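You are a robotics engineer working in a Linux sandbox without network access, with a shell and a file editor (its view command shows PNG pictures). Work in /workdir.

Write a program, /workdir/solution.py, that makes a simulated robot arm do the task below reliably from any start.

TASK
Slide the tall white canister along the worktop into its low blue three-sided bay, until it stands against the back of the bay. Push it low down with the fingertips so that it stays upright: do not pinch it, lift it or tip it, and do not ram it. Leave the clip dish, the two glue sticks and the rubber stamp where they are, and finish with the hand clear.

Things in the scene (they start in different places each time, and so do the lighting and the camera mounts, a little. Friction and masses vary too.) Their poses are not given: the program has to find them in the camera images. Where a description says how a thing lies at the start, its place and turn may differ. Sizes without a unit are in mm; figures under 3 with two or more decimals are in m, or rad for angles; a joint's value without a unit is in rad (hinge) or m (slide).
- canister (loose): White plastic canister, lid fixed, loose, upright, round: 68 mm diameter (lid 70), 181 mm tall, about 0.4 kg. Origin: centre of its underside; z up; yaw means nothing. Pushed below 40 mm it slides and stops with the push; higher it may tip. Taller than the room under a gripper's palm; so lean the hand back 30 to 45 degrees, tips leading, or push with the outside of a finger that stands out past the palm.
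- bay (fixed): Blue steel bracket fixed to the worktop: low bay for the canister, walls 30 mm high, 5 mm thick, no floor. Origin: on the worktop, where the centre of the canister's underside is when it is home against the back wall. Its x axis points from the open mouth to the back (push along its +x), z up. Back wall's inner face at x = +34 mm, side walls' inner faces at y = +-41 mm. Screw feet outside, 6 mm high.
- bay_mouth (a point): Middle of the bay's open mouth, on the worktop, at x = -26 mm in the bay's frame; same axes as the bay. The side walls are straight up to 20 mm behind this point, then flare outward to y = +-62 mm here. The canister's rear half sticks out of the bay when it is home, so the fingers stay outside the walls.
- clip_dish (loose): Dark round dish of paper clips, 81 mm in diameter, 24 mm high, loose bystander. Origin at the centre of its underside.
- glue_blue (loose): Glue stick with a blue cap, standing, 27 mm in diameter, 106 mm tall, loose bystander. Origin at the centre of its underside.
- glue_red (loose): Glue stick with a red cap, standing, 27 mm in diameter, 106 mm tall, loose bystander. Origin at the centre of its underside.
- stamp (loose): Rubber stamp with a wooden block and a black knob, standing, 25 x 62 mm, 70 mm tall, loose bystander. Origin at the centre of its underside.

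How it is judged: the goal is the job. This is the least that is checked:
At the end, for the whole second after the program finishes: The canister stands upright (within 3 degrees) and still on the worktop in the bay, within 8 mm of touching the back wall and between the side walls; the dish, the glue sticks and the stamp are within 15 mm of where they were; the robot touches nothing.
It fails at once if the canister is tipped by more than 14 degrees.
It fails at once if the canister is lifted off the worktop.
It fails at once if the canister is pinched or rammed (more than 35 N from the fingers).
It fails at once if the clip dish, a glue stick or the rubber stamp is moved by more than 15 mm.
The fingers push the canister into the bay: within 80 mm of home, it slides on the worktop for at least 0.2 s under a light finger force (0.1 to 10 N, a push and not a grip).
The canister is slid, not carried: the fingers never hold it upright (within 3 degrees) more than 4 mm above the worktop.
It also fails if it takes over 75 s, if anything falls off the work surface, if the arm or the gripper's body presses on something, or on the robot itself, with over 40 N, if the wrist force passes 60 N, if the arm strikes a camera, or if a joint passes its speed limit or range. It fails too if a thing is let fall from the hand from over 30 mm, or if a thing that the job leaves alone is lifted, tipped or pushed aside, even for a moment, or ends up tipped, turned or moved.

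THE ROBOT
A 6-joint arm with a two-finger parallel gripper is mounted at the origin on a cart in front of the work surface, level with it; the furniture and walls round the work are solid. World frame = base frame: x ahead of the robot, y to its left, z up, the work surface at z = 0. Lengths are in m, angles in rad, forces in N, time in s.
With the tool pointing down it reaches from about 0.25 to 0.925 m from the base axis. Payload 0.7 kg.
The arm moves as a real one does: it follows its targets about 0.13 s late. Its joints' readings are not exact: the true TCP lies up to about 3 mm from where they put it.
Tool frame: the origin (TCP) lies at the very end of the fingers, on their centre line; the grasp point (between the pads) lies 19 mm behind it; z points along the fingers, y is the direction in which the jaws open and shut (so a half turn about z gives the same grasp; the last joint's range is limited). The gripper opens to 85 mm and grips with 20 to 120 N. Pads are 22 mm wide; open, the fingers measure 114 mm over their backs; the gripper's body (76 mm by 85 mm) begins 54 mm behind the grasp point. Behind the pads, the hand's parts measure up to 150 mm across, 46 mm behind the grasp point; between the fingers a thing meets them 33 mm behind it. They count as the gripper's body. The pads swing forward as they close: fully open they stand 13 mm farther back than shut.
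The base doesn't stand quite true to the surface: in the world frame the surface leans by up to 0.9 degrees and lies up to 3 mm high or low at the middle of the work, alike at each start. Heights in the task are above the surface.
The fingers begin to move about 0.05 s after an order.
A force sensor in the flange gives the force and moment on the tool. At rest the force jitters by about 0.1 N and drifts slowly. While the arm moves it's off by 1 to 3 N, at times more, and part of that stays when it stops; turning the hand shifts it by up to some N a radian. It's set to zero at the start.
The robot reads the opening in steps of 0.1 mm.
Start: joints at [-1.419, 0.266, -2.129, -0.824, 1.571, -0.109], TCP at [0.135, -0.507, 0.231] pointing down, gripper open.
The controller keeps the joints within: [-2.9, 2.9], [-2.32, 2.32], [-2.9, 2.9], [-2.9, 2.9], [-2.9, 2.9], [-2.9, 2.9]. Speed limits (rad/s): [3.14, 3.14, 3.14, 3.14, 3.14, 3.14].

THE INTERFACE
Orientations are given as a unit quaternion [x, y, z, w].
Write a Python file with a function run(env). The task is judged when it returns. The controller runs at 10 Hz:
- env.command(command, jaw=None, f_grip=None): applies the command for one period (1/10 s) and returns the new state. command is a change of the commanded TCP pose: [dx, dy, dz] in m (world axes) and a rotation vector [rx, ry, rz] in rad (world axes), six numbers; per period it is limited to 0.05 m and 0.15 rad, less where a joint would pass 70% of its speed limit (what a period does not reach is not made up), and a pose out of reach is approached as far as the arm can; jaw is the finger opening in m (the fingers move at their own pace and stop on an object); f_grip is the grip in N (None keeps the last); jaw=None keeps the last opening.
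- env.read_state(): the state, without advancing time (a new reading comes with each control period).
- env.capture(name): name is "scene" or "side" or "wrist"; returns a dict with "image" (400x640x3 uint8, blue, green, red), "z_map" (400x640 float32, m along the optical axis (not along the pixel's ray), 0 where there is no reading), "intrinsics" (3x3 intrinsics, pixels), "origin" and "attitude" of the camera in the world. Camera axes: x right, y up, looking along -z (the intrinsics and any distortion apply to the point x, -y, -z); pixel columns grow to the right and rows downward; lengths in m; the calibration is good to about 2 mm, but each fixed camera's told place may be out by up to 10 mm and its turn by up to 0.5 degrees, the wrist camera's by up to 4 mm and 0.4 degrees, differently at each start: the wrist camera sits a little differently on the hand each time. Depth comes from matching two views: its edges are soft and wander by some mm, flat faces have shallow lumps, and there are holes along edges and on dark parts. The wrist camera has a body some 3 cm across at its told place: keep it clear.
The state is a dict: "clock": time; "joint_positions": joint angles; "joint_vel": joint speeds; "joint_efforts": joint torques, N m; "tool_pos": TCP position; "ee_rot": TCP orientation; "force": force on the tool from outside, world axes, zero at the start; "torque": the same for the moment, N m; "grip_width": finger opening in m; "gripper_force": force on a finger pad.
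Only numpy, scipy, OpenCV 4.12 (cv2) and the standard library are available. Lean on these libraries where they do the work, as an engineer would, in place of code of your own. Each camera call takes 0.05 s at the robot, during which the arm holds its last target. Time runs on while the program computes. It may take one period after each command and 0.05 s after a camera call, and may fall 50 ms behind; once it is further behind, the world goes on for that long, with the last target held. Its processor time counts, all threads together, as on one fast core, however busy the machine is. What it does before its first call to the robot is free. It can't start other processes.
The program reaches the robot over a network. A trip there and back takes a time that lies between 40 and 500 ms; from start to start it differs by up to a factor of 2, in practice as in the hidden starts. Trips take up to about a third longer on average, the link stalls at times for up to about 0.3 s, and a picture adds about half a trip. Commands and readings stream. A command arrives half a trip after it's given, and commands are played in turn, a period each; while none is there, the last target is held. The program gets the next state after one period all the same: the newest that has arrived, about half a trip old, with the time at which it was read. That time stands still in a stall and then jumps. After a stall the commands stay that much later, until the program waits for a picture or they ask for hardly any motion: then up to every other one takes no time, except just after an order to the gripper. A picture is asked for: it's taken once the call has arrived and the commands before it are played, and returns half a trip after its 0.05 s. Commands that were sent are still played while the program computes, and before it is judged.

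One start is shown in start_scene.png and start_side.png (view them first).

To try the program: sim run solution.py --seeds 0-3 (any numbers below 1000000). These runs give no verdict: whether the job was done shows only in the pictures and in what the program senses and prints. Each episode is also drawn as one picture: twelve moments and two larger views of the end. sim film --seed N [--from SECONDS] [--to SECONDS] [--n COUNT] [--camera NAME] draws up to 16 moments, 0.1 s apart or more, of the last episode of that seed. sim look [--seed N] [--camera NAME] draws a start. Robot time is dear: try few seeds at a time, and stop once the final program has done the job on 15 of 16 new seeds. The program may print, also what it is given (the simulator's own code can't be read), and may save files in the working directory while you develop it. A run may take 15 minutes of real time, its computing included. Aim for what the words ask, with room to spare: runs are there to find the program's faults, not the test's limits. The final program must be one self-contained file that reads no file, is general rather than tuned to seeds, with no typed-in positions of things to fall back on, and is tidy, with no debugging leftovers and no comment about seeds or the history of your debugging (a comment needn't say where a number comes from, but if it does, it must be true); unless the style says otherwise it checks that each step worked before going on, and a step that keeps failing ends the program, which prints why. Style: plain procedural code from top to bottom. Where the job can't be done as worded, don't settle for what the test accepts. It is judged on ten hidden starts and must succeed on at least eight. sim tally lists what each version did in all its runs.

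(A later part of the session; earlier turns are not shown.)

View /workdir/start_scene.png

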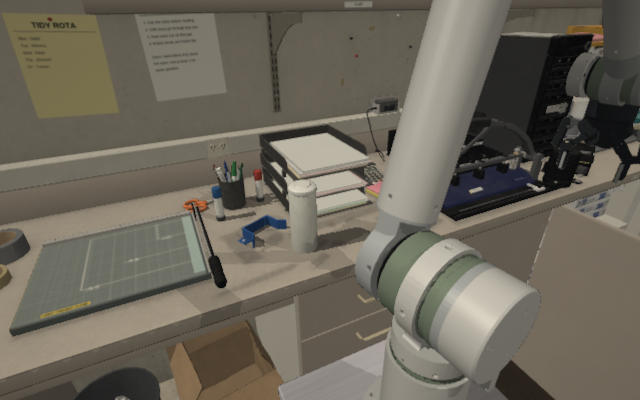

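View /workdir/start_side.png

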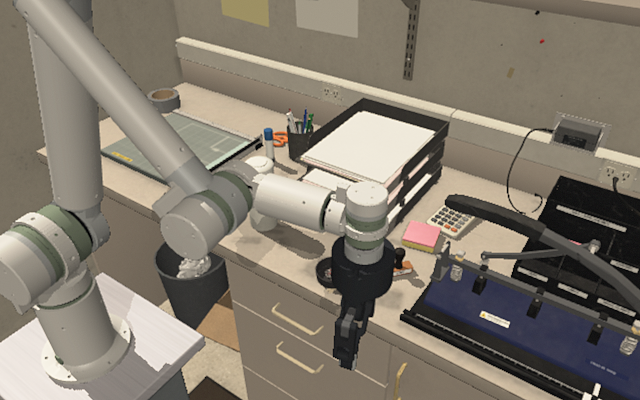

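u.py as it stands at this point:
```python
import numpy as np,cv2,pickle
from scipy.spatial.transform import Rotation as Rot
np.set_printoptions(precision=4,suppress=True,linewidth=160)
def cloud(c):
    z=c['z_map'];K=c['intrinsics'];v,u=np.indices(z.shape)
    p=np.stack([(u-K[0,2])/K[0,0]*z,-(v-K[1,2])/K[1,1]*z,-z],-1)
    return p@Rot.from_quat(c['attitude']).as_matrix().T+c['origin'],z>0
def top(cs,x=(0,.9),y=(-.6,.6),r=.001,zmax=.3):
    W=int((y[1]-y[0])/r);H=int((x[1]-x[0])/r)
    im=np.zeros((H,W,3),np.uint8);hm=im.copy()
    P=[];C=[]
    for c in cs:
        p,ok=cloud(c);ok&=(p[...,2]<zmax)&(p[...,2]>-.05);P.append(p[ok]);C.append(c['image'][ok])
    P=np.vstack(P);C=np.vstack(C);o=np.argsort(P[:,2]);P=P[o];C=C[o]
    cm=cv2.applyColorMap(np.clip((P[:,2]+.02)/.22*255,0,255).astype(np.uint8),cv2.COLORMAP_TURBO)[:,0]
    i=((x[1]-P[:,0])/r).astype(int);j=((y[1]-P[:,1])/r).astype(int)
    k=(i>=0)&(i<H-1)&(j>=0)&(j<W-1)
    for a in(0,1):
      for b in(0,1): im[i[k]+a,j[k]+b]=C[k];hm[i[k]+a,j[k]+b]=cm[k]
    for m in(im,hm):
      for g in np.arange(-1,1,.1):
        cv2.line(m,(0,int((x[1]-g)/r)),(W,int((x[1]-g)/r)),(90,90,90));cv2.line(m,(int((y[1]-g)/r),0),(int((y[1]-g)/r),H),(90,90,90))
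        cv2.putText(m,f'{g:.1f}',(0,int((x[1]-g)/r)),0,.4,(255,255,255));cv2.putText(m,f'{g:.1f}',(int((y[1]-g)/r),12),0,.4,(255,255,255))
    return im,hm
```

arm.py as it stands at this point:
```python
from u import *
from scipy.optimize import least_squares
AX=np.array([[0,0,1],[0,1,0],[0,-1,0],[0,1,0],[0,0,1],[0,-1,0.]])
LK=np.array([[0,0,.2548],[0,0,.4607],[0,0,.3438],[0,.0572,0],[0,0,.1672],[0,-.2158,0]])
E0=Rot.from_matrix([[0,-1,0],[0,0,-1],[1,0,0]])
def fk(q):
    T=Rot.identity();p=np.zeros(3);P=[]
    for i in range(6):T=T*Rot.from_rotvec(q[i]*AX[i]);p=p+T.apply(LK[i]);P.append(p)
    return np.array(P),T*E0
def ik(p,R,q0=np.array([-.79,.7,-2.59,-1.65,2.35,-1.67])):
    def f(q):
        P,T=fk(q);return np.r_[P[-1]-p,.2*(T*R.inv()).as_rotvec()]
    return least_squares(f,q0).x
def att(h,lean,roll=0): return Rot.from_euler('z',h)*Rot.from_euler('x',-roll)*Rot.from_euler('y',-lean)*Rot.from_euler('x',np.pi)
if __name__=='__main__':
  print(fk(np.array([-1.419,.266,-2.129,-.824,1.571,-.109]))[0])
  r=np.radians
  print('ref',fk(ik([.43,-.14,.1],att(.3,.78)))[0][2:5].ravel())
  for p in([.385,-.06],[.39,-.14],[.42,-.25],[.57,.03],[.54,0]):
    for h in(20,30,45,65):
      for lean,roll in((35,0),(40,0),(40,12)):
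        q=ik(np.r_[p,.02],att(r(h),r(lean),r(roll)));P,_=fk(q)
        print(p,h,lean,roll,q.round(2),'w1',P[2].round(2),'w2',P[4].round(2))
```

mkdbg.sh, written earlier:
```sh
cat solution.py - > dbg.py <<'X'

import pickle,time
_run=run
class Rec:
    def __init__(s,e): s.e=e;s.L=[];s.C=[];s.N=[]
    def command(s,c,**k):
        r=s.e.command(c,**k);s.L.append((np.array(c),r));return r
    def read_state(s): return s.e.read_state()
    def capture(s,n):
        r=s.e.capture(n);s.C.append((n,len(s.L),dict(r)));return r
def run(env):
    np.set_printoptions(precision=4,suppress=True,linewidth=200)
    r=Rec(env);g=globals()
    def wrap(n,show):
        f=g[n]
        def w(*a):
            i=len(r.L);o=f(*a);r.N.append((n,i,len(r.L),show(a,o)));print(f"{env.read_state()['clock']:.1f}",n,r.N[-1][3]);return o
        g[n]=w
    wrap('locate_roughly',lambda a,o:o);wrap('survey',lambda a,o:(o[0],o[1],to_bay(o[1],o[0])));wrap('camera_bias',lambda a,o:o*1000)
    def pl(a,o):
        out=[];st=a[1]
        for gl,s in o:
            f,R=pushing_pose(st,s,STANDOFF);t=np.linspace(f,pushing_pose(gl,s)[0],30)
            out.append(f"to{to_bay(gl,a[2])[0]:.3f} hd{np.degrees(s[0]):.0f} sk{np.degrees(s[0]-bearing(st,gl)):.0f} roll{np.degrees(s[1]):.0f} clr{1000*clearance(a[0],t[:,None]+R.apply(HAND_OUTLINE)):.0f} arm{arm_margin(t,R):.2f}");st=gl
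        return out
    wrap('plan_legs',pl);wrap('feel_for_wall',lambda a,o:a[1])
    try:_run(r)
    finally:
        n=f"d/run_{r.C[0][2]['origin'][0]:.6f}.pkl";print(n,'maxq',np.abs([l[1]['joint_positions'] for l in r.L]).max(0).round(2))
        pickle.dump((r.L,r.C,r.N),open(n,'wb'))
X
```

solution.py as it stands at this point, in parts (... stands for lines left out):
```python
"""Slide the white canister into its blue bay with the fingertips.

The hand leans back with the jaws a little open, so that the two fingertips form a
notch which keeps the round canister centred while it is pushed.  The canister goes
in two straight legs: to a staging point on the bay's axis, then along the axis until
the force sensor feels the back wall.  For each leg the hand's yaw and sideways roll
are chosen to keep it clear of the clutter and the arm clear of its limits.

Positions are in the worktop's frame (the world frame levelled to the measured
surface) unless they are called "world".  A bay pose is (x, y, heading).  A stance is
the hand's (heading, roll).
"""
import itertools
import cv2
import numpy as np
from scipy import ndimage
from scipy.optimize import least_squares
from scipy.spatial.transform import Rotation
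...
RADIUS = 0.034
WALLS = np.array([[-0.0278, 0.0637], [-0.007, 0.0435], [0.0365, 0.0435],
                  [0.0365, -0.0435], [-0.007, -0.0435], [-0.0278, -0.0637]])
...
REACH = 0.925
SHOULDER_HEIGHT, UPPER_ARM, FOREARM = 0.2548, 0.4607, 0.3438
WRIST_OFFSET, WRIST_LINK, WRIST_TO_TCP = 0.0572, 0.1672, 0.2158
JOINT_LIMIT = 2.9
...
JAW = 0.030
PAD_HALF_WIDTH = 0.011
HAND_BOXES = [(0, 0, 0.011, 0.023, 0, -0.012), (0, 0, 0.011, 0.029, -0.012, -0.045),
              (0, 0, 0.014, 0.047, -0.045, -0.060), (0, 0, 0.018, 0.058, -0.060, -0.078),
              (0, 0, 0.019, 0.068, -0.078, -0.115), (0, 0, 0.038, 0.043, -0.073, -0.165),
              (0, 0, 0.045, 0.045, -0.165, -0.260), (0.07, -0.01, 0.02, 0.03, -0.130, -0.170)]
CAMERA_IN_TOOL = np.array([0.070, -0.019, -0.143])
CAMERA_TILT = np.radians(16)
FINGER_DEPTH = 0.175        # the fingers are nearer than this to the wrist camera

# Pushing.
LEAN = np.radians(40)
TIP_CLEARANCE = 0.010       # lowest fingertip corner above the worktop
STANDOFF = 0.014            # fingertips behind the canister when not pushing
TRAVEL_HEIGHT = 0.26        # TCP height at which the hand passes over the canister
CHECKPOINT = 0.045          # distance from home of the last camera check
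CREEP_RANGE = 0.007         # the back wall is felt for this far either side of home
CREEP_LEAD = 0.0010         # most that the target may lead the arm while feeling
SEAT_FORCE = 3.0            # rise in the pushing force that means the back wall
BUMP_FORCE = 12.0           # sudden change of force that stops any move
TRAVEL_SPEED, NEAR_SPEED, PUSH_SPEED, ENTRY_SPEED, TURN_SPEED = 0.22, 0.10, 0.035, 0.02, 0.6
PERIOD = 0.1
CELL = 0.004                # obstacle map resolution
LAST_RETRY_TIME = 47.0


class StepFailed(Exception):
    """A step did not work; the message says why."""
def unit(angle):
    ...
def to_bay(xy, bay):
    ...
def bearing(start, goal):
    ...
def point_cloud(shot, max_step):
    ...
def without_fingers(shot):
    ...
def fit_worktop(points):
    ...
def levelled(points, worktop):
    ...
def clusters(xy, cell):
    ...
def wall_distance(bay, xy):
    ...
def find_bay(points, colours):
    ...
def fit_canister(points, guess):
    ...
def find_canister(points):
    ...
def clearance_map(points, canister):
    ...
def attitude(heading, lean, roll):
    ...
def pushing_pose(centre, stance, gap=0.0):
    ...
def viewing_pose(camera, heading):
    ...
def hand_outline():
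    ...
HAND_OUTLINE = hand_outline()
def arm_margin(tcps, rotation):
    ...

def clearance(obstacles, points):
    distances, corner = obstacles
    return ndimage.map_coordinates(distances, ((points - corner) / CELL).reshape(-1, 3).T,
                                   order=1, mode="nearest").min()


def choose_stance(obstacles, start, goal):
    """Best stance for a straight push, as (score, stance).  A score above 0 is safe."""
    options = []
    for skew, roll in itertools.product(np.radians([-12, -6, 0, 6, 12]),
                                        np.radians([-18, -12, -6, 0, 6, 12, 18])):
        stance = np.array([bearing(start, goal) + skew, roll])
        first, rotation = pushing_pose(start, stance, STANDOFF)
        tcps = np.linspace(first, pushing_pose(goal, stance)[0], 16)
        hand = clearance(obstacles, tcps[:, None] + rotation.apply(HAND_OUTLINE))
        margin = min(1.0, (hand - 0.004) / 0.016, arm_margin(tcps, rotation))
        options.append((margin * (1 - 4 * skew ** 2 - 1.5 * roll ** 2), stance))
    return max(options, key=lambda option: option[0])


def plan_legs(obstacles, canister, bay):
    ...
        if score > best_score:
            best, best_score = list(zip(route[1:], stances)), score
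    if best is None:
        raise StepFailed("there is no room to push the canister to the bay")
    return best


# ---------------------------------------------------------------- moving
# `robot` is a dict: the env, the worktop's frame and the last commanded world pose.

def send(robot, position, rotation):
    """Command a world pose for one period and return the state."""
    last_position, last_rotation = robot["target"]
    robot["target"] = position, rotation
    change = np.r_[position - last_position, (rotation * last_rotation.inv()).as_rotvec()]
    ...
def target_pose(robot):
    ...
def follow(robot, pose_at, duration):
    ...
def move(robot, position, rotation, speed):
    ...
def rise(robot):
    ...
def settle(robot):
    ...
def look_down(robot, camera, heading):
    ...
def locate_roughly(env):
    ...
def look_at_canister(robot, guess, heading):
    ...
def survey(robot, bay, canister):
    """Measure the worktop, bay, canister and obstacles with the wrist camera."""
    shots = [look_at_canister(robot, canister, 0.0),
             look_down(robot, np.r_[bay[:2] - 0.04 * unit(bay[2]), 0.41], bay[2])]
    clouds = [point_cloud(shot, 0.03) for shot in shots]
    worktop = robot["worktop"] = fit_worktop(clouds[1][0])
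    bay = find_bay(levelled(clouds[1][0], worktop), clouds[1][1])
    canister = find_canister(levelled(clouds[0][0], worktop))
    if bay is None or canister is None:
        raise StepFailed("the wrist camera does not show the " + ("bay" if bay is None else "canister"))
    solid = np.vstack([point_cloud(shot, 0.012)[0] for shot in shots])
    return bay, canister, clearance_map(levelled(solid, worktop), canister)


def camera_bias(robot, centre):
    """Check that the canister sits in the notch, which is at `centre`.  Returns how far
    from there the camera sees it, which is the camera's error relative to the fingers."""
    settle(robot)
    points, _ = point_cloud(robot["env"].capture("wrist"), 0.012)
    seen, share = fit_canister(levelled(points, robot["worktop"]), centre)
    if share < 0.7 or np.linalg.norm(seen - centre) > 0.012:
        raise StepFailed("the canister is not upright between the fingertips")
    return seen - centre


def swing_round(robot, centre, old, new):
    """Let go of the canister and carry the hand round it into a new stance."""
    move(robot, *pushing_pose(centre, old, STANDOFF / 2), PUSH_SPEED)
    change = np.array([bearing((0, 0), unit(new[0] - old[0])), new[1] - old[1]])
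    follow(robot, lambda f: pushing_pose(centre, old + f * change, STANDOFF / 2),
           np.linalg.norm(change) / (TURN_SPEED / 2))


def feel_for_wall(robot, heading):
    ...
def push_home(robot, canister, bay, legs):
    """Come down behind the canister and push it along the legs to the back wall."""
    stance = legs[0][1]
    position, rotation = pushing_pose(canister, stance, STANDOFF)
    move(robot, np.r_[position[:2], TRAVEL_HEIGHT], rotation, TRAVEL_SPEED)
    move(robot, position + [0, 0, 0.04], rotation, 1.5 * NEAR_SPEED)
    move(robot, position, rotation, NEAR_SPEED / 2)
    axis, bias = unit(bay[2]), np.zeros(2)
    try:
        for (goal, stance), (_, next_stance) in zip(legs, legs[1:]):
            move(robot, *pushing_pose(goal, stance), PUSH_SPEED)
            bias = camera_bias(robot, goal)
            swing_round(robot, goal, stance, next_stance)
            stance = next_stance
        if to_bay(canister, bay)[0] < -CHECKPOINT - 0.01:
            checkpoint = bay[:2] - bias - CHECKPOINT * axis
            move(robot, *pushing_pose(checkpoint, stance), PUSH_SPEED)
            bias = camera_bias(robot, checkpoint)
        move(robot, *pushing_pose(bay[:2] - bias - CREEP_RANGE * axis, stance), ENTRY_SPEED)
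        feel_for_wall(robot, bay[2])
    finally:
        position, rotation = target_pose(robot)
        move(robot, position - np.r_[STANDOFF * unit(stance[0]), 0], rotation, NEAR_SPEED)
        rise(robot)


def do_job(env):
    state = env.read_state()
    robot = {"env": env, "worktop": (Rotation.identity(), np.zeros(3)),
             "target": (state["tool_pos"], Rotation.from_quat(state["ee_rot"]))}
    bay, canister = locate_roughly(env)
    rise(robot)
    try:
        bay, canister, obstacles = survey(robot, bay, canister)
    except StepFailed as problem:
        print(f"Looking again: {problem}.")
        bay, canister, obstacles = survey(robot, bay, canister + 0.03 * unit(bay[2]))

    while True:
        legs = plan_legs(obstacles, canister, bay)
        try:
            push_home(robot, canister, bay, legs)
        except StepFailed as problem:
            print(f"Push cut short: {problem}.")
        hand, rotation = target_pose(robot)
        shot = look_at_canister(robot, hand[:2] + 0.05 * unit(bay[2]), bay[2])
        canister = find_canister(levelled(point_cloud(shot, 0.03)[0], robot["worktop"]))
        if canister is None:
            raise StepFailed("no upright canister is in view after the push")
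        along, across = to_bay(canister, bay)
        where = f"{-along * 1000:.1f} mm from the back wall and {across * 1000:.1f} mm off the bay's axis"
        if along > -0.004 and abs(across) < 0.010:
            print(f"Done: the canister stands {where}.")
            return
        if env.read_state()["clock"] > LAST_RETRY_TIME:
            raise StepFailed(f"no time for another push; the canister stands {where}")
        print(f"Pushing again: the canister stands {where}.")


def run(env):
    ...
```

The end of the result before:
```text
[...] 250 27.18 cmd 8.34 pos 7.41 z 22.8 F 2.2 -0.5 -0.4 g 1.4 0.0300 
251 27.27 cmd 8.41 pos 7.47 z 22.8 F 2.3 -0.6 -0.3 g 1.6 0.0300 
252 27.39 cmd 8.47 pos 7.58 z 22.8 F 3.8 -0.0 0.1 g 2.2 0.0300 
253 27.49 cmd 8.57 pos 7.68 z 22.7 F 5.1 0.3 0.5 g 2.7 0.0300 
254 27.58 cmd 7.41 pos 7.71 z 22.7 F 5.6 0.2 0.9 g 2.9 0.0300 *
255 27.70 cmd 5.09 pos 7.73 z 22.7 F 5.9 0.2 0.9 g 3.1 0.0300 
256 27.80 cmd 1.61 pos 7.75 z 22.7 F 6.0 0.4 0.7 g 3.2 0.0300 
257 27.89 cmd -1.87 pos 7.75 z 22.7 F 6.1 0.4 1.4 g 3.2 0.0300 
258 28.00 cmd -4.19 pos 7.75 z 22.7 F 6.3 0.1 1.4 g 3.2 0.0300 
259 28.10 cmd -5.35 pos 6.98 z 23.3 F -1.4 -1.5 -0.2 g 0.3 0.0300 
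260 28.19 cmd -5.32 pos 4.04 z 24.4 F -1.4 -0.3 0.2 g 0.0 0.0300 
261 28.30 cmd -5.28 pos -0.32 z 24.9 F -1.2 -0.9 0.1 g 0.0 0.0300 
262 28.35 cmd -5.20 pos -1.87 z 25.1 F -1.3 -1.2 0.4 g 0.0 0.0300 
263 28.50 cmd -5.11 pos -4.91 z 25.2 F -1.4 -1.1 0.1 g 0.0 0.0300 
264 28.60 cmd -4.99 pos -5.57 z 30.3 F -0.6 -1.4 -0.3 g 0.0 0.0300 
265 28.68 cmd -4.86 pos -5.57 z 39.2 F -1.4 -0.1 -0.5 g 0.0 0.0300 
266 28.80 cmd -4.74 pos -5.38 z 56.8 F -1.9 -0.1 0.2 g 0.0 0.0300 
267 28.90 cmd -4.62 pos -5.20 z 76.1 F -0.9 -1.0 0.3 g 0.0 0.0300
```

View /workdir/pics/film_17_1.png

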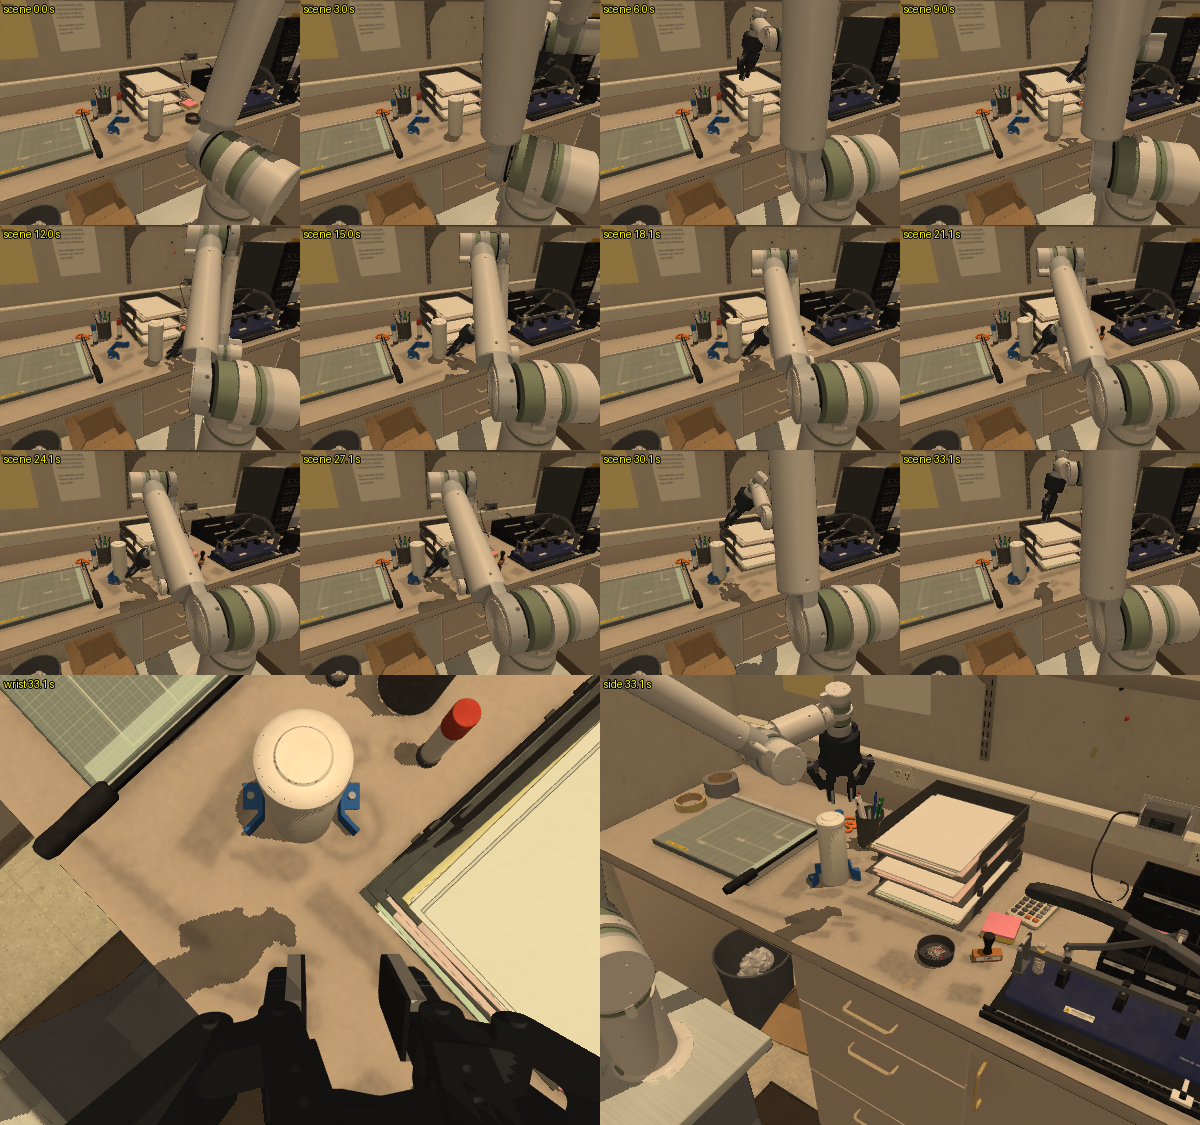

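```bash
cd /workdir; python3 - <<'E'
s=open('solution.py').read()
a=s.index('def camera_bias');b=s.index('def swing_round')
s=s[:a]+'''def check_notch(robot, centre):
    """Check that the canister sits in the notch, which is at `centre`.  How far from
    there the camera sees it is the camera's bias relative to the fingers."""
    settle(robot)
    points, _ = point_cloud(robot["env"].capture("wrist"), 0.012)
    seen, share = fit_canister(levelled(points, robot["worktop"]), centre)
    if share < 0.7 or np.linalg.norm(seen - centre) > 0.014:
        raise StepFailed("the canister is not upright between the fingertips")
    robot["bias"] = seen - centre


'''+s[b:]
a=s.index('    stance = legs[0][1]');b=s.index('        feel_for_wall(robot, bay[2])')
s=s[:a]+'''    stance, axis = legs[0][1], unit(bay[2])
    position, rotation = pushing_pose(canister - robot["bias"], stance, STANDOFF)
    move(robot, np.r_[position[:2], TRAVEL_HEIGHT], rotation, TRAVEL_SPEED)
    try:
        move(robot, position + [0, 0, 0.04], rotation, DESCENT_SPEED)
        move(robot, position, rotation, NEAR_SPEED)
        settle(robot)
        for (goal, _), (_, next_stance) in zip(legs, legs[1:]):
            move(robot, *pushing_pose(goal, stance), PUSH_SPEED)
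            check_notch(robot, goal)
            swing_round(robot, goal, stance, next_stance)
            stance = next_stance
        if to_bay(canister, bay)[0] < -CHECKPOINT - 0.01:
            checkpoint = bay[:2] - robot["bias"] - CHECKPOINT * axis
            move(robot, *pushing_pose(checkpoint, stance), PUSH_SPEED)
            check_notch(robot, checkpoint)
        move(robot, *pushing_pose(bay[:2] - robot["bias"] - CREEP_RANGE * axis, stance), ENTRY_SPEED)
'''+s[b:]
s=s.replace('''TRAVEL_SPEED, NEAR_SPEED, PUSH_SPEED, ENTRY_SPEED, TURN_SPEED = 0.22, 0.10, 0.035, 0.02, 0.6
''','''TRAVEL_SPEED, DESCENT_SPEED, NEAR_SPEED = 0.22, 0.13, 0.05
PUSH_SPEED, ENTRY_SPEED, TURN_SPEED = 0.035, 0.02, 0.6
''')
s=s.replace('''# `robot` is a dict: the env, the worktop's frame and the last commanded world pose.''','''# `robot` is a dict: the env, the worktop's frame, the wrist camera's bias and the
# last commanded world pose.''')
s=s.replace('''np.zeros(3)),
             "target"''','''np.zeros(3)), "bias": np.zeros(2),
             "target"''')
open('solution.py','w').write(s)
E
sed -i "s/wrap('camera_bias',lambda a,o:o\*1000)/wrap('check_notch',lambda a,o:a[0]['bias']*1000)/" mkdbg.sh; sh mkdbg.sh; for s in 2 5 10 13; do sim run dbg.py --seeds $s; done
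```

```text
seed 2: ran (33.09 s, 0.53 s of it while the program computed)
  peaks (forces smoothed over 0.04 s; joint_speed as a share of its limit): {'wrist_N': 7.47, 'joint_speed': 0.34}
  printed:
    0.2 locate_roughly (array([0.5965, 0.0944, 0.4463]), array([ 0.451 , -0.0147]))
    6.8 survey (array([0.597 , 0.0797, 0.4294]), array([ 0.4484, -0.0272]), array([-0.1797, -0.0353]))
    6.9 plan_legs ['to-0.075 hd49 sk6 roll-6 clr52 arm1.22', 'to0.000 hd31 sk6 roll-12 clr25 arm1.02']
    16.5 check_notch [-2.4728 -6.1241]
    21.0 check_notch [-4.2378 -4.7699]
    27.6 feel_for_wall 0.4293751437284072
    Done: the canister stands -0.8 mm from the back wall and -1.0 mm off the bay's axis.
    d/run_-0.191868.pkl maxq [1.42 1.24 2.69 2.56 2.27 1.49]
seed 2 drawn, picture: /workdir/pics/film_18_2.png
1 run
seed 5: ran (37.48 s, 0.35 s of it while the program computed)
  peaks (forces smoothed over 0.04 s; joint_speed as a share of its limit): {'wrist_N': 7.27, 'joint_speed': 0.35}
  printed:
    0.1 locate_roughly (array([0.6217, 0.0687, 0.5549]), array([ 0.4906, -0.1737]))
    6.9 survey (array([0.62  , 0.0605, 0.5223]), array([ 0.4838, -0.181 ]), array([-0.2385, -0.1414]))
    7.0 plan_legs ['to-0.095 hd75 sk0 roll6 clr19 arm3.22', 'to0.000 hd36 sk6 roll0 clr21 arm0.97']
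    19.6 check_notch [ 1.7965 -2.0861]
    25.6 check_notch [ 0.3292 -2.804 ]
    31.9 feel_for_wall 0.5223021025683707
    Done: the canister stands -0.9 mm from the back wall and -0.9 mm off the bay's axis.
    d/run_-0.177162.pkl maxq [1.42 1.23 2.5  2.57 2.28 2.27]
seed 5 drawn, picture: /workdir/pics/film_19_5.png
1 run
seed 10: ran (38.64 s, 0.41 s of it while the program computed)
  peaks (forces smoothed over 0.04 s; joint_speed as a share of its limit): {'wrist_N': 7.68, 'joint_speed': 0.39}
  printed:
    0.3 locate_roughly (array([0.6016, 0.0586, 0.4543]), array([ 0.4547, -0.1899]))
    7.1 survey (array([0.5981, 0.054 , 0.4652]), array([ 0.4506, -0.1934]), array([-0.2429, -0.1549]))
    7.2 plan_legs ['to-0.075 hd63 sk-6 roll12 clr20 arm2.05', 'to0.000 hd27 sk0 roll-12 clr24 arm0.93']
    20.6 check_notch [-3.1142 -4.0153]
    26.5 check_notch [-5.184  -0.6108]
    33.2 feel_for_wall 0.4651969463000981
    Done: the canister stands -1.0 mm from the back wall and -0.4 mm off the bay's axis.
    d/run_-0.199209.pkl maxq [1.42 1.24 2.53 2.57 2.29 2.18]
seed 10 drawn, picture: /workdir/pics/film_20_10.png
1 run
seed 13: ran (32.36 s, 0.65 s of it while the program computed)
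  peaks (forces smoothed over 0.04 s; joint_speed as a share of its limit): {'wrist_N': 7.69, 'joint_speed': 0.3}
  printed:
    0.3 locate_roughly (array([0.6274, 0.0504, 0.5277]), array([ 0.4613, -0.0107]))
    7.1 survey (array([0.6349, 0.0416, 0.5044]), array([ 0.4647, -0.0175]), array([-0.1776,  0.0305]))
    7.2 plan_legs ['to-0.075 hd24 sk12 roll-18 clr51 arm0.43', 'to0.000 hd17 sk-12 roll-12 clr15 arm0.78']
    16.8 check_notch [-3.5474 -0.6906]
    20.6 check_notch [-3.9574 -5.3589]
    26.8 feel_for_wall 0.5043964980412958
    Done: the canister stands -1.0 mm from the back wall and -1.8 mm off the bay's axis.
    d/run_-0.183431.pkl maxq [1.42 1.33 2.82 2.68 2.31 0.84]
seed 13 drawn, picture: /workdir/pics/film_21_13.png
1 run
```

View /workdir/pics/film_21_13.png

```bash
cd /workdir; sim film --seed 5 --from 10 --to 26 --n 12 --camera wrist;  sim film --seed 13 --from 10 --to 20 --n 6 --camera side; python3 -c "
from u import *
ims=[]
for n in('-0.177162','-0.183431'):
  L,C,N=pickle.load(open(f'd/run_{n}.pkl','rb'));ims.append(np.hstack([c[2]['image'] for c in C[1:3]]))
cv2.imwrite('m.png',np.vstack(ims))"
```

View /workdir/m.png

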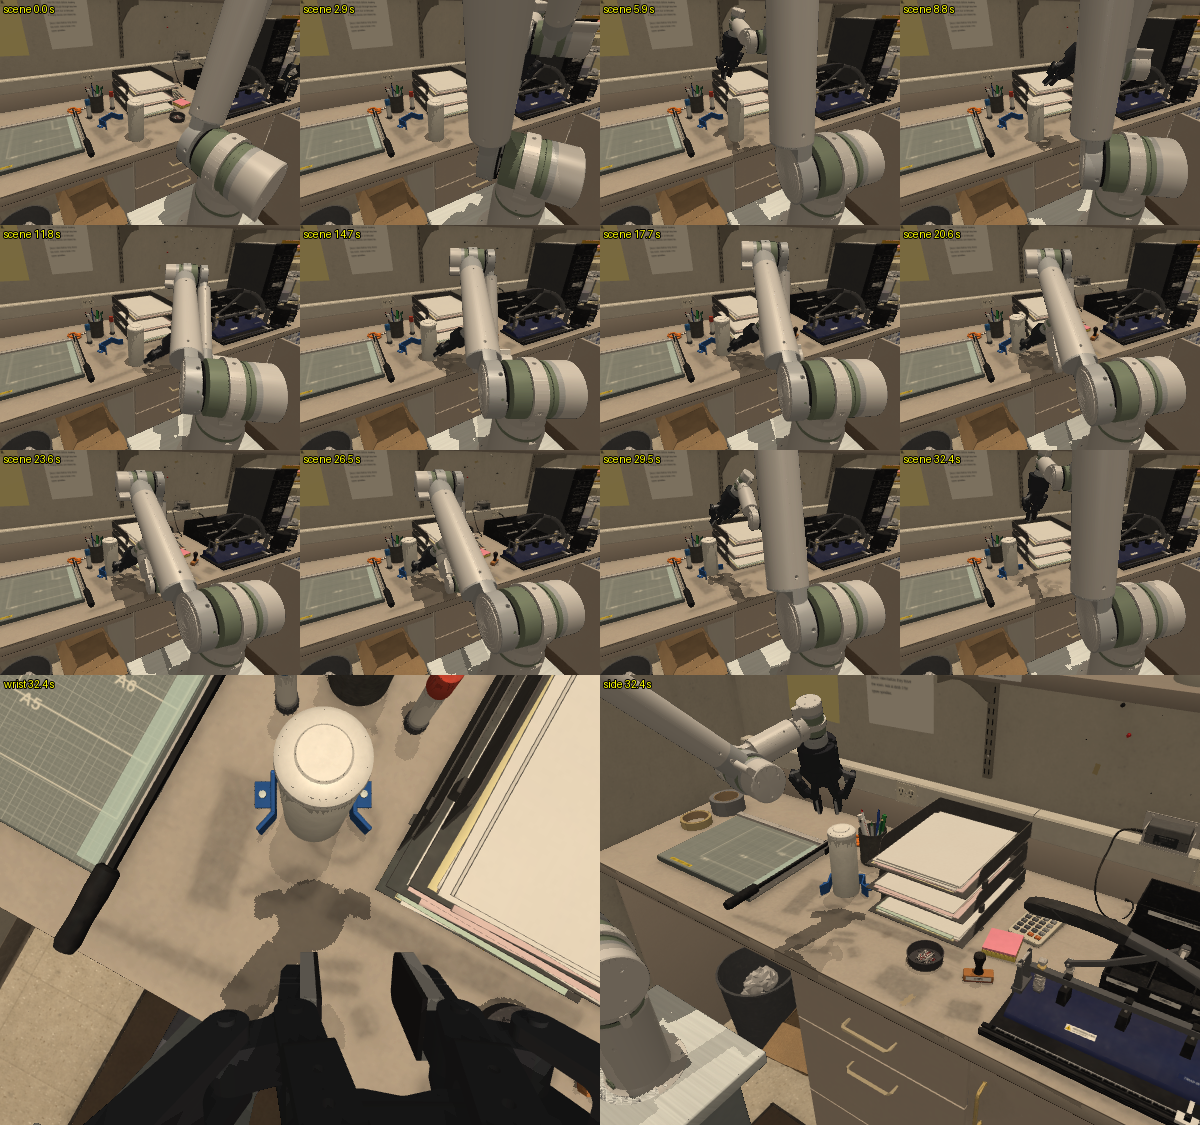

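```text
picture: /workdir/pics/part_0_5.png
picture: /workdir/pics/part_1_13.png
```

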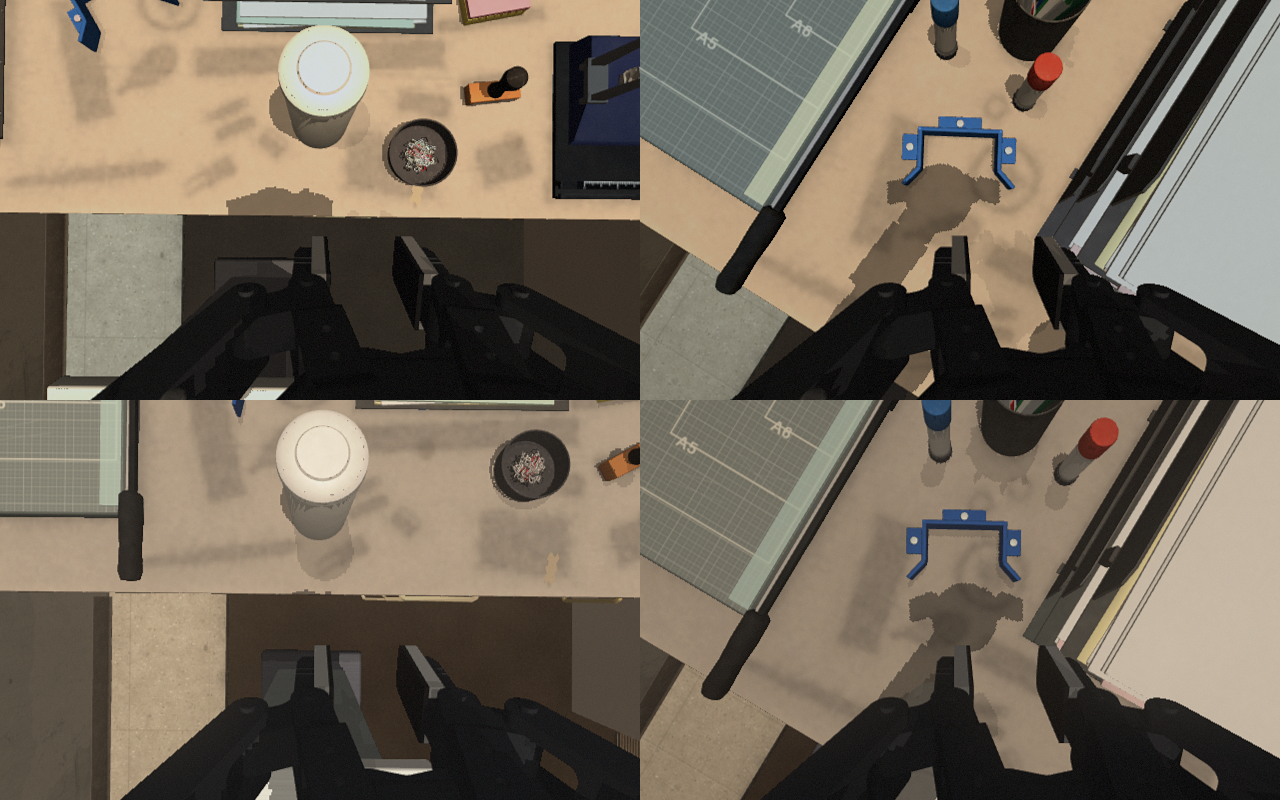

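View /workdir/pics/part_0_5.png

View /workdir/pics/part_1_13.png

```bash
cd /workdir; cat > mc.py <<'E'
from arm import *
import solution as S
from multiprocessing import Pool
def box(x0,x1,y0,y1,z):
    g=np.mgrid[x0:x1:.002,y0:y1:.002].reshape(2,-1).T;return np.c_[g,np.full(len(g),z)]
def one(i):
    r=np.random.default_rng(i)
    bay=np.array([r.uniform(.565,.64),r.uniform(.04,.11),np.radians(r.uniform(22,48))])
    while 1:
        can=np.array([r.uniform(.43,.51),r.uniform(-.2,.01)])
        if -.27<S.to_bay(can,bay)[0]<-.15:break
    while 1:
        dish=np.array([r.uniform(.44,.53),r.uniform(-.32,-.26)])
        if np.linalg.norm(dish-can)>.11:break
    d=box(-.04,.04,-.04,.04,.024);d=d[np.hypot(d[:,0],d[:,1])<.0405]+np.r_[dish,0]
    w=np.vstack([np.linspace(a,b,100) for a,b in zip(S.WALLS,S.WALLS[1:])]);w=np.vstack([w+o for o in([.002,0],[-.002,0],[0,.002],[0,-.002])])
    w=w@np.array([S.unit(bay[2]),S.unit(bay[2]+np.pi/2)])+bay[:2]
    ob=S.clearance_map(np.vstack([box(.586,.8,-.32,-.054,.18),box(.38,.75,.185,.21,.08),d,np.c_[w,np.full(len(w),.03)]]),can)
    try:legs=S.plan_legs(ob,can,bay)
    except S.StepFailed: return -1,-1,-1,can,bay,dish,None
    st=can;cl=[];am=[];sw=[]
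    for g,s in legs:
        f,R=S.pushing_pose(st,s,S.STANDOFF);t=np.linspace(f,S.pushing_pose(g,s)[0],40);st=g
        cl.append(S.clearance(ob,t[:,None]+R.apply(S.HAND_OUTLINE)));am.append(S.arm_margin(t,R))
    for (g,s),(_,n) in zip(legs,legs[1:]):
      for f in np.linspace(0,1,8):
        p,R=S.pushing_pose(g,s+f*(n-s),.007);sw.append(S.clearance(ob,p+R.apply(S.HAND_OUTLINE)));am.append(S.arm_margin(p[None],R))
    return round(min(cl),3),round(min(am),2),round(min(sw),3),can,bay,dish,[np.degrees(s).round() for g,s in legs]
R=Pool(4).map(one,range(200))
for k in(0,1,2):
    print(np.percentile([r[k] for r in R],[0,2,5,10,25,50]))
    for r in sorted(R,key=lambda r:r[k])[:9]:print(*r)
E
OMP_NUM_THREADS=1 python3 mc.py
```

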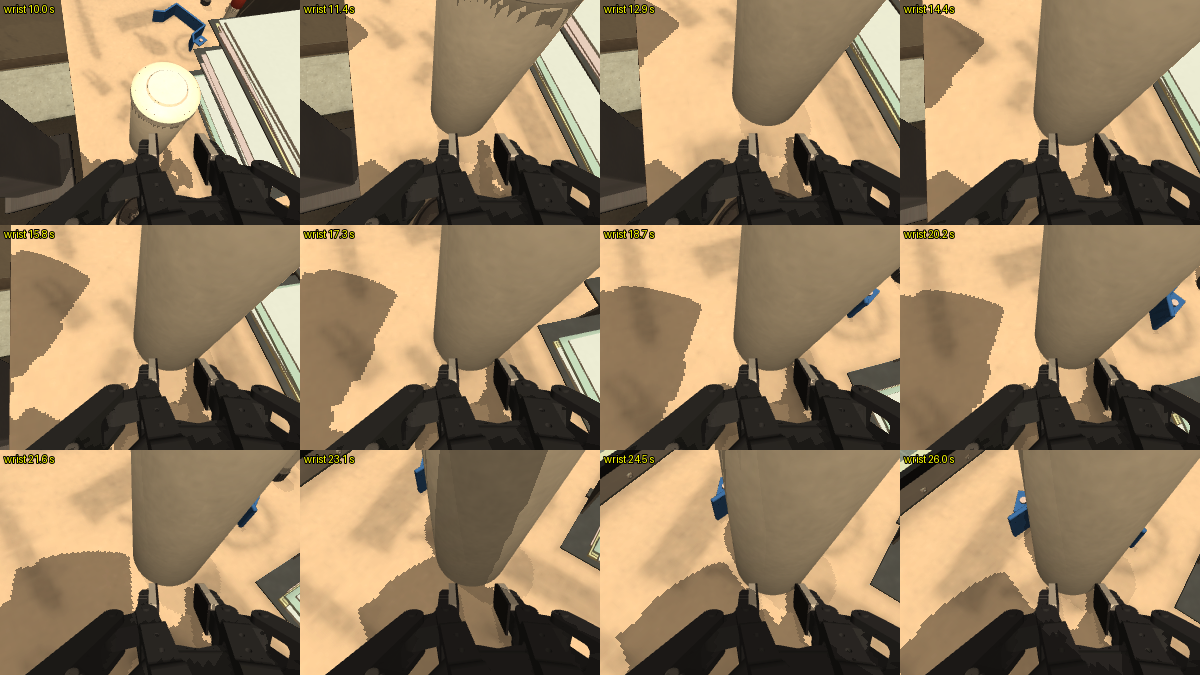

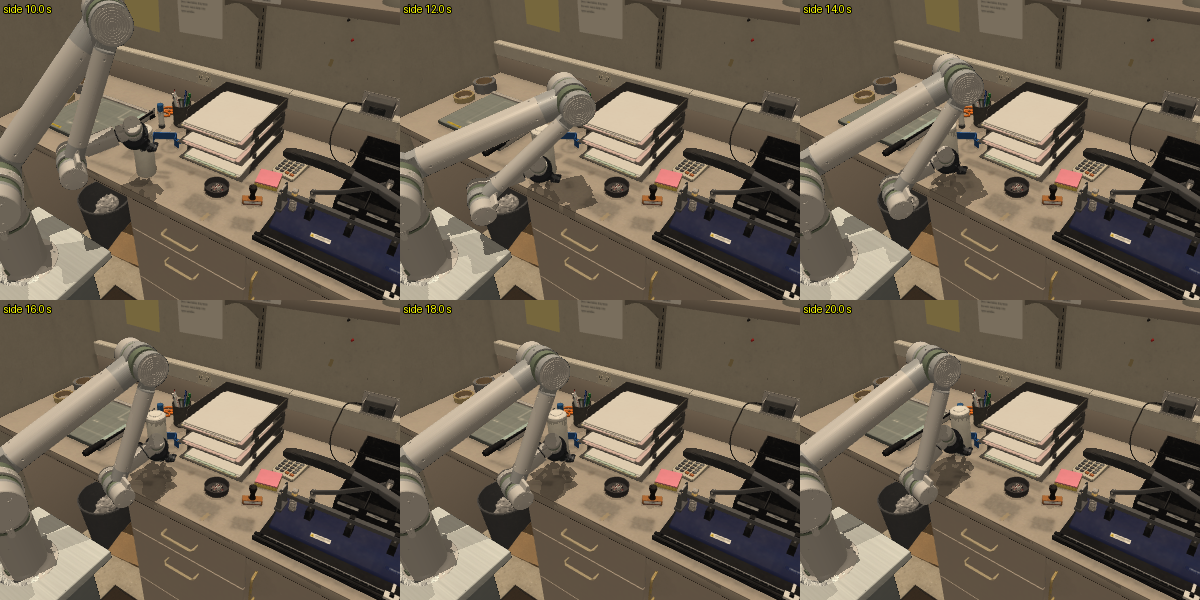

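```text
[-1.      0.008   0.009   0.0129  0.018   0.021 ]
-1 -1 -1 [0.4334 0.0045] [0.6276 0.0818 0.5151] [ 0.4937 -0.2726] None
-1 -1 -1 [0.4671 0.0025] [0.6387 0.0428 0.4397] [ 0.4525 -0.3005] None
-1 -1 -1 [ 0.4468 -0.0151] [0.61   0.0588 0.7789] [ 0.5013 -0.3037] None
0.007 0.25 0.067 [ 0.4678 -0.0577] [0.6327 0.0447 0.6892] [ 0.4436 -0.3169] [array([ 27., -18.]), array([27.,  6.])]
0.008 -1.1 0.046 [ 0.4797 -0.0039] [0.6329 0.0454 0.5077] [ 0.4476 -0.2822] [array([-37.,  18.]), array([ 17., -12.])]
0.008 0.54 0.047 [ 0.488  -0.0857] [0.6195 0.0412 0.829 ] [ 0.4612 -0.2836] [array([40.,  0.]), array([36., 12.])]
0.008 1.19 0.029 [ 0.5083 -0.1742] [0.5655 0.1059 0.414 ] [ 0.4492 -0.271 ] [array([99., 18.]), array([ 36., -18.])]
0.008 0.32 0.029 [ 0.4588 -0.0278] [0.6332 0.0504 0.8067] [ 0.4564 -0.3072] [array([ 23., -18.]), array([34., 12.])]
0.009 1.38 0.055 [ 0.4766 -0.1802] [0.5714 0.0566 0.7476] [ 0.479  -0.2913] [array([72., 18.]), array([43.,  0.])]
[-1.63   -1.      0.3085  0.587   0.8875  1.05  ]
0.018 -1.63 0.034 [0.46   0.0074] [0.6054 0.064  0.5514] [ 0.4969 -0.2795] [array([-37.,  18.]), array([ 26., -18.])]
0.012 -1.18 0.053 [ 0.4485 -0.0021] [0.6187 0.0519 0.704 ] [ 0.5006 -0.2939] [array([-38.,  18.]), array([34.,  6.])]
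0.008 -1.1 0.046 [ 0.4797 -0.0039] [0.6329 0.0454 0.5077] [ 0.4476 -0.2822] [array([-37.,  18.]), array([ 17., -12.])]
-1 -1 -1 [0.4334 0.0045] [0.6276 0.0818 0.5151] [ 0.4937 -0.2726] None
-1 -1 -1 [0.4671 0.0025] [0.6387 0.0428 0.4397] [ 0.4525 -0.3005] None
-1 -1 -1 [ 0.4468 -0.0151] [0.61   0.0588 0.7789] [ 0.5013 -0.3037] None
0.019 0.14 0.067 [ 0.4332 -0.0246] [0.6014 0.0575 0.7109] [ 0.4847 -0.2937] [array([ 29., -18.]), array([35.,  0.])]
0.007 0.25 0.067 [ 0.4678 -0.0577] [0.6327 0.0447 0.6892] [ 0.4436 -0.3169] [array([ 27., -18.]), array([27.,  6.])]
0.011 0.26 0.027 [ 0.4401 -0.0997] [0.634  0.045  0.8029] [ 0.4737 -0.3138] [array([ 33., -12.]), array([34., 18.])]
[-1.      0.0189  0.021   0.023   0.026   0.032 ]
-1 -1 -1 [0.4334 0.0045] [0.6276 0.0818 0.5151] [ 0.4937 -0.2726] None
-1 -1 -1 [0.4671 0.0025] [0.6387 0.0428 0.4397] [ 0.4525 -0.3005] None
-1 -1 -1 [ 0.4468 -0.0151] [0.61   0.0588 0.7789] [ 0.5013 -0.3037] None
0.014 0.93 0.016 [ 0.509  -0.1531] [0.6061 0.0597 0.7927] [ 0.4566 -0.2655] [array([68., 12.]), array([39.,  6.])]
0.019 1.22 0.019 [ 0.4704 -0.1579] [0.607  0.1095 0.4732] [ 0.4555 -0.2979] [array([73.,  6.]), array([ 33., -12.])]
0.012 0.74 0.02 [ 0.4365 -0.0725] [0.6357 0.0758 0.827 ] [ 0.4739 -0.2719] [array([38., -6.]), array([35.,  6.])]
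0.018 1.45 0.02 [ 0.5057 -0.1797] [0.5903 0.0721 0.8083] [ 0.4401 -0.2928] [array([ 76., -12.]), array([46.,  0.])]
0.02 1.01 0.02 [ 0.4581 -0.1496] [0.6292 0.0843 0.4375] [ 0.4468 -0.2914] [array([57.,  6.]), array([31., -6.])]
0.02 1.1 0.02 [ 0.4685 -0.1023] [0.6299 0.1006 0.5032] [ 0.526  -0.3018] [array([60.,  6.]), array([35., -6.])]
```

```bash
cd /workdir; python3 - <<'E'
s=open('solution.py').read()
a=s.index('def choose_stance');b=s.index('# ---------------------------------------------------------------- moving')
s=s[:a]+'''def margin(obstacles, tcps, rotation):
    """Room for hand and arm over the given TCP positions: 0 is none, 1 is ample."""
    hand = clearance(obstacles, tcps[:, None] + rotation.apply(HAND_OUTLINE))
    return min(1.0, (hand - 0.004) / 0.016, arm_margin(tcps, rotation))


def choose_stance(obstacles, start, goal):
    """Best stance for a straight push, as (score, stance): roomy, and otherwise square on."""
    options = []
    for skew, roll in itertools.product(SKEWS, ROLLS):
        stance = np.array([bearing(start, goal) + skew, roll])
        first, rotation = pushing_pose(start, stance, STANDOFF)
        room = margin(obstacles, np.linspace(first, pushing_pose(goal, stance)[0], 16), rotation)
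        options.append((room * (1 - 4 * skew ** 2 - 1.5 * roll ** 2), stance))
    return max(options, key=lambda option: option[0])


def stance_change(old, new):
    return np.array([bearing((0, 0), unit(new[0] - old[0])), new[1] - old[1]])


def plan_legs(obstacles, canister, bay):
    """The pushes that take the canister home, as a list of (goal, stance)."""
    home = bay[:2]
    along, across = to_bay(canister, bay)
    routes = []
    if along > -0.10 and abs(across) < 0.007 - 0.14 * along:  # lined up with the mouth already
        score, stance = choose_stance(obstacles, home + min(along, -CHECKPOINT) * unit(bay[2]), home)
        routes.append((score, [(home, stance)]))
    for distance, slant in itertools.product(STAGE_DISTANCES, ENTRY_SLANTS):
        stage = home - distance * unit(bay[2] + slant)
        track = np.linspace(np.r_[canister, 0.01], np.r_[stage, 0.01], 30)
        if along > -distance - 0.01 or clearance(obstacles, track) < RADIUS + 0.008:
            continue
        first_score, first = choose_stance(obstacles, canister, stage)
        second_score, second = choose_stance(obstacles, stage, home)
        change = stance_change(first, second)
        swing = [pushing_pose(stage, first + f * change, STANDOFF / 2) for f in (0.25, 0.5, 0.75)]
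        score = min(first_score, second_score, *[margin(obstacles, p[None], r) for p, r in swing])
        routes.append((score * (1 - 0.1 * abs(change[0]) - abs(slant)), [(stage, first), (home, second)]))
    score, legs = max(routes, key=lambda route: route[0], default=(0, None))
    if score <= 0:
        raise StepFailed("there is no room to push the canister to the bay")
    return legs


'''+s[b:]
s=s.replace('''    change = np.array([bearing((0, 0), unit(new[0] - old[0])), new[1] - old[1]])
    follow''','''    change = stance_change(old, new)
    follow''')
s=s.replace('''TIP_CLEARANCE = 0.010 ''','''SKEWS = np.radians([-12, -6, 0, 6, 12])             # hand's heading less the push's
ROLLS = np.radians([-21, -14, -7, 0, 7, 14, 21])
STAGE_DISTANCES = (0.075, 0.10, 0.125)              # from the staging point to home
ENTRY_SLANTS = np.radians([-8, 0, 8])               # last leg's heading less the bay's
TIP_CLEARANCE = 0.009 ''')
s=s.replace('''    stance, axis = legs[0][1], unit(bay[2])
''','''    stance = legs[0][1]
    entry = bearing(legs[-2][0], bay[:2]) if len(legs) > 1 else bay[2]
''')
s=s.replace('CHECKPOINT * axis','CHECKPOINT * unit(entry)')
s=s.replace('''        move(robot, *pushing_pose(bay[:2] - robot["bias"] - CREEP_RANGE * axis, stance), ENTRY_SPEED)
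        feel_for_wall(robot, bay[2])''','''        nearly_home = bay[:2] - robot["bias"] - CREEP_RANGE * unit(entry)
        move(robot, *pushing_pose(nearly_home, stance), ENTRY_SPEED)
        feel_for_wall(robot, entry)''')
s=s.replace('''0.0),
             look_down(robot, np.r_[bay[:2] - 0.04 * unit(bay[2]), 0.41], bay[2])]
    clouds = [point_cloud(shot, 0.03) for shot in shots]
    worktop = robot["worktop"] = fit_worktop(clouds[1][0])
    bay = find_bay(levelled(clouds[1][0], worktop), clouds[1][1])
    canister = find_canister(levelled(clouds[0][0], worktop))
''','''0.0),
             look_down(robot, np.r_[(canister + bay[:2]) / 2, 0.45], 0.0),
             look_down(robot, np.r_[bay[:2] - 0.04 * unit(bay[2]), 0.41], bay[2])]
    points, colours = point_cloud(shots[-1], 0.03)
    worktop = robot["worktop"] = fit_worktop(points)
    bay = find_bay(levelled(points, worktop), colours)
    canister = find_canister(levelled(point_cloud(shots[0], 0.03)[0], worktop))
''')
s=s.replace('''to a staging point on the bay's axis, then along the axis until
the force''','''to a staging point before the bay's mouth, then inward until
the force''')
# a failed survey must not overwrite the rough estimates
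open('solution.py','w').write(s)
E
OMP_NUM_THREADS=1 python3 mc.py; python3 -c "
import solution as S,numpy as np
for r in S.ROLLS:
    p,R=S.pushing_pose(np.zeros(2),(0,r));print((p+R.apply([[.011,.015,0],[.011,-.015,0]]))[:,2].round(4),(p+R.apply(S.HAND_OUTLINE))[:,2].min().round(4))"
```

```text
[-1.     0.009  0.011  0.013  0.018  0.021]
-1 -1 -1 [ 0.4485 -0.0021] [0.6187 0.0519 0.704 ] [ 0.5006 -0.2939] None
0.008 0.5 0.033 [ 0.4678 -0.0577] [0.6327 0.0447 0.6892] [ 0.4436 -0.3169] [array([ 33., -14.]), array([27.,  7.])]
0.008 0.25 0.049 [0.4671 0.0025] [0.6387 0.0428 0.4397] [ 0.4525 -0.3005] [array([ 22., -21.]), array([ 11., -14.])]
0.008 0.85 0.046 [ 0.5083 -0.1742] [0.5655 0.1059 0.414 ] [ 0.4492 -0.271 ] [array([98., 14.]), array([ 36., -21.])]
0.009 1.36 0.059 [ 0.4766 -0.1802] [0.5714 0.0566 0.7476] [ 0.479  -0.2913] [array([72., 21.]), array([43.,  0.])]
0.009 0.54 0.046 [ 0.4797 -0.0039] [0.6329 0.0454 0.5077] [ 0.4476 -0.2822] [array([ 27., -21.]), array([ 15., -14.])]
0.01 0.46 0.032 [ 0.488  -0.0857] [0.6195 0.0412 0.829 ] [ 0.4612 -0.2836] [array([42.,  0.]), array([36., 14.])]
0.01 1.0 0.023 [ 0.4957 -0.1998] [0.6177 0.0823 0.6309] [ 0.4789 -0.311 ] [array([70., 21.]), array([30., -7.])]
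0.01 0.37 0.029 [ 0.4823 -0.0787] [0.629  0.044  0.4979] [ 0.4906 -0.2874] [array([47.,  0.]), array([23.,  0.])]
[-1.      0.3798  0.4595  0.627   0.88    1.03  ]
-1 -1 -1 [ 0.4485 -0.0021] [0.6187 0.0519 0.704 ] [ 0.5006 -0.2939] None
0.008 0.25 0.049 [0.4671 0.0025] [0.6387 0.0428 0.4397] [ 0.4525 -0.3005] [array([ 22., -21.]), array([ 11., -14.])]
0.01 0.37 0.029 [ 0.4823 -0.0787] [0.629  0.044  0.4979] [ 0.4906 -0.2874] [array([47.,  0.]), array([23.,  0.])]
0.021 0.37 0.057 [ 0.4468 -0.0151] [0.61   0.0588 0.7789] [ 0.5013 -0.3037] [array([ 28., -21.]), array([31.,  0.])]
0.019 0.38 0.088 [0.4334 0.0045] [0.6276 0.0818 0.5151] [ 0.4937 -0.2726] [array([ 34., -21.]), array([ 28., -14.])]
0.012 0.38 0.033 [ 0.4588 -0.0278] [0.6332 0.0504 0.8067] [ 0.4564 -0.3072] [array([ 27., -21.]), array([26.,  7.])]
0.012 0.39 0.039 [ 0.4391 -0.0497] [0.6278 0.0405 0.489 ] [ 0.4679 -0.2856] [array([ 35., -21.]), array([ 14., -14.])]
0.011 0.4 0.036 [ 0.4374 -0.1379] [0.6245 0.0442 0.52  ] [ 0.4465 -0.2635] [array([50.,  7.]), array([24.,  0.])]
0.012 0.41 0.033 [ 0.4401 -0.0997] [0.634  0.045  0.8029] [ 0.4737 -0.3138] [array([36., -7.]), array([26.,  7.])]
[-1.     0.02   0.022  0.023  0.026  0.033]
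-1 -1 -1 [ 0.4485 -0.0021] [0.6187 0.0519 0.704 ] [ 0.5006 -0.2939] None
0.016 1.42 0.017 [ 0.5057 -0.1797] [0.5903 0.0721 0.8083] [ 0.4401 -0.2928] [array([85., -7.]), array([46.,  0.])]
0.014 0.86 0.019 [ 0.509  -0.1531] [0.6061 0.0597 0.7927] [ 0.4566 -0.2655] [array([68., 14.]), array([39.,  7.])]
0.02 1.03 0.02 [ 0.4994 -0.1314] [0.5827 0.07   0.4258] [ 0.4499 -0.2961] [array([85.,  7.]), array([ 30., -14.])]
0.02 1.26 0.02 [ 0.4704 -0.1579] [0.607  0.1095 0.4732] [ 0.4555 -0.2979] [array([73.,  7.]), array([ 33., -14.])]
0.02 1.54 0.02 [ 0.5027 -0.1521] [0.5667 0.0475 0.6779] [ 0.4628 -0.299 ] [array([88.,  7.]), array([39., -7.])]
0.021 1.3 0.021 [ 0.4547 -0.082 ] [0.6255 0.109  0.6936] [ 0.527  -0.3066] [array([52.,  0.]), array([40., -7.])]
0.021 1.03 0.021 [ 0.4581 -0.1496] [0.6292 0.0843 0.4375] [ 0.4468 -0.2914] [array([57.,  7.]), array([31., -7.])]
0.021 1.12 0.021 [ 0.4685 -0.1023] [0.6299 0.1006 0.5032] [ 0.526  -0.3018] [array([60.,  7.]), array([35., -7.])]
[0.0251 0.0358] 0.009
[0.0247 0.0319] 0.009
[0.024  0.0277] 0.009
[0.0231 0.0231] 0.009
[0.0277 0.024 ] 0.009
[0.0319 0.0247] 0.009
[0.0358 0.0251] 0.009
```

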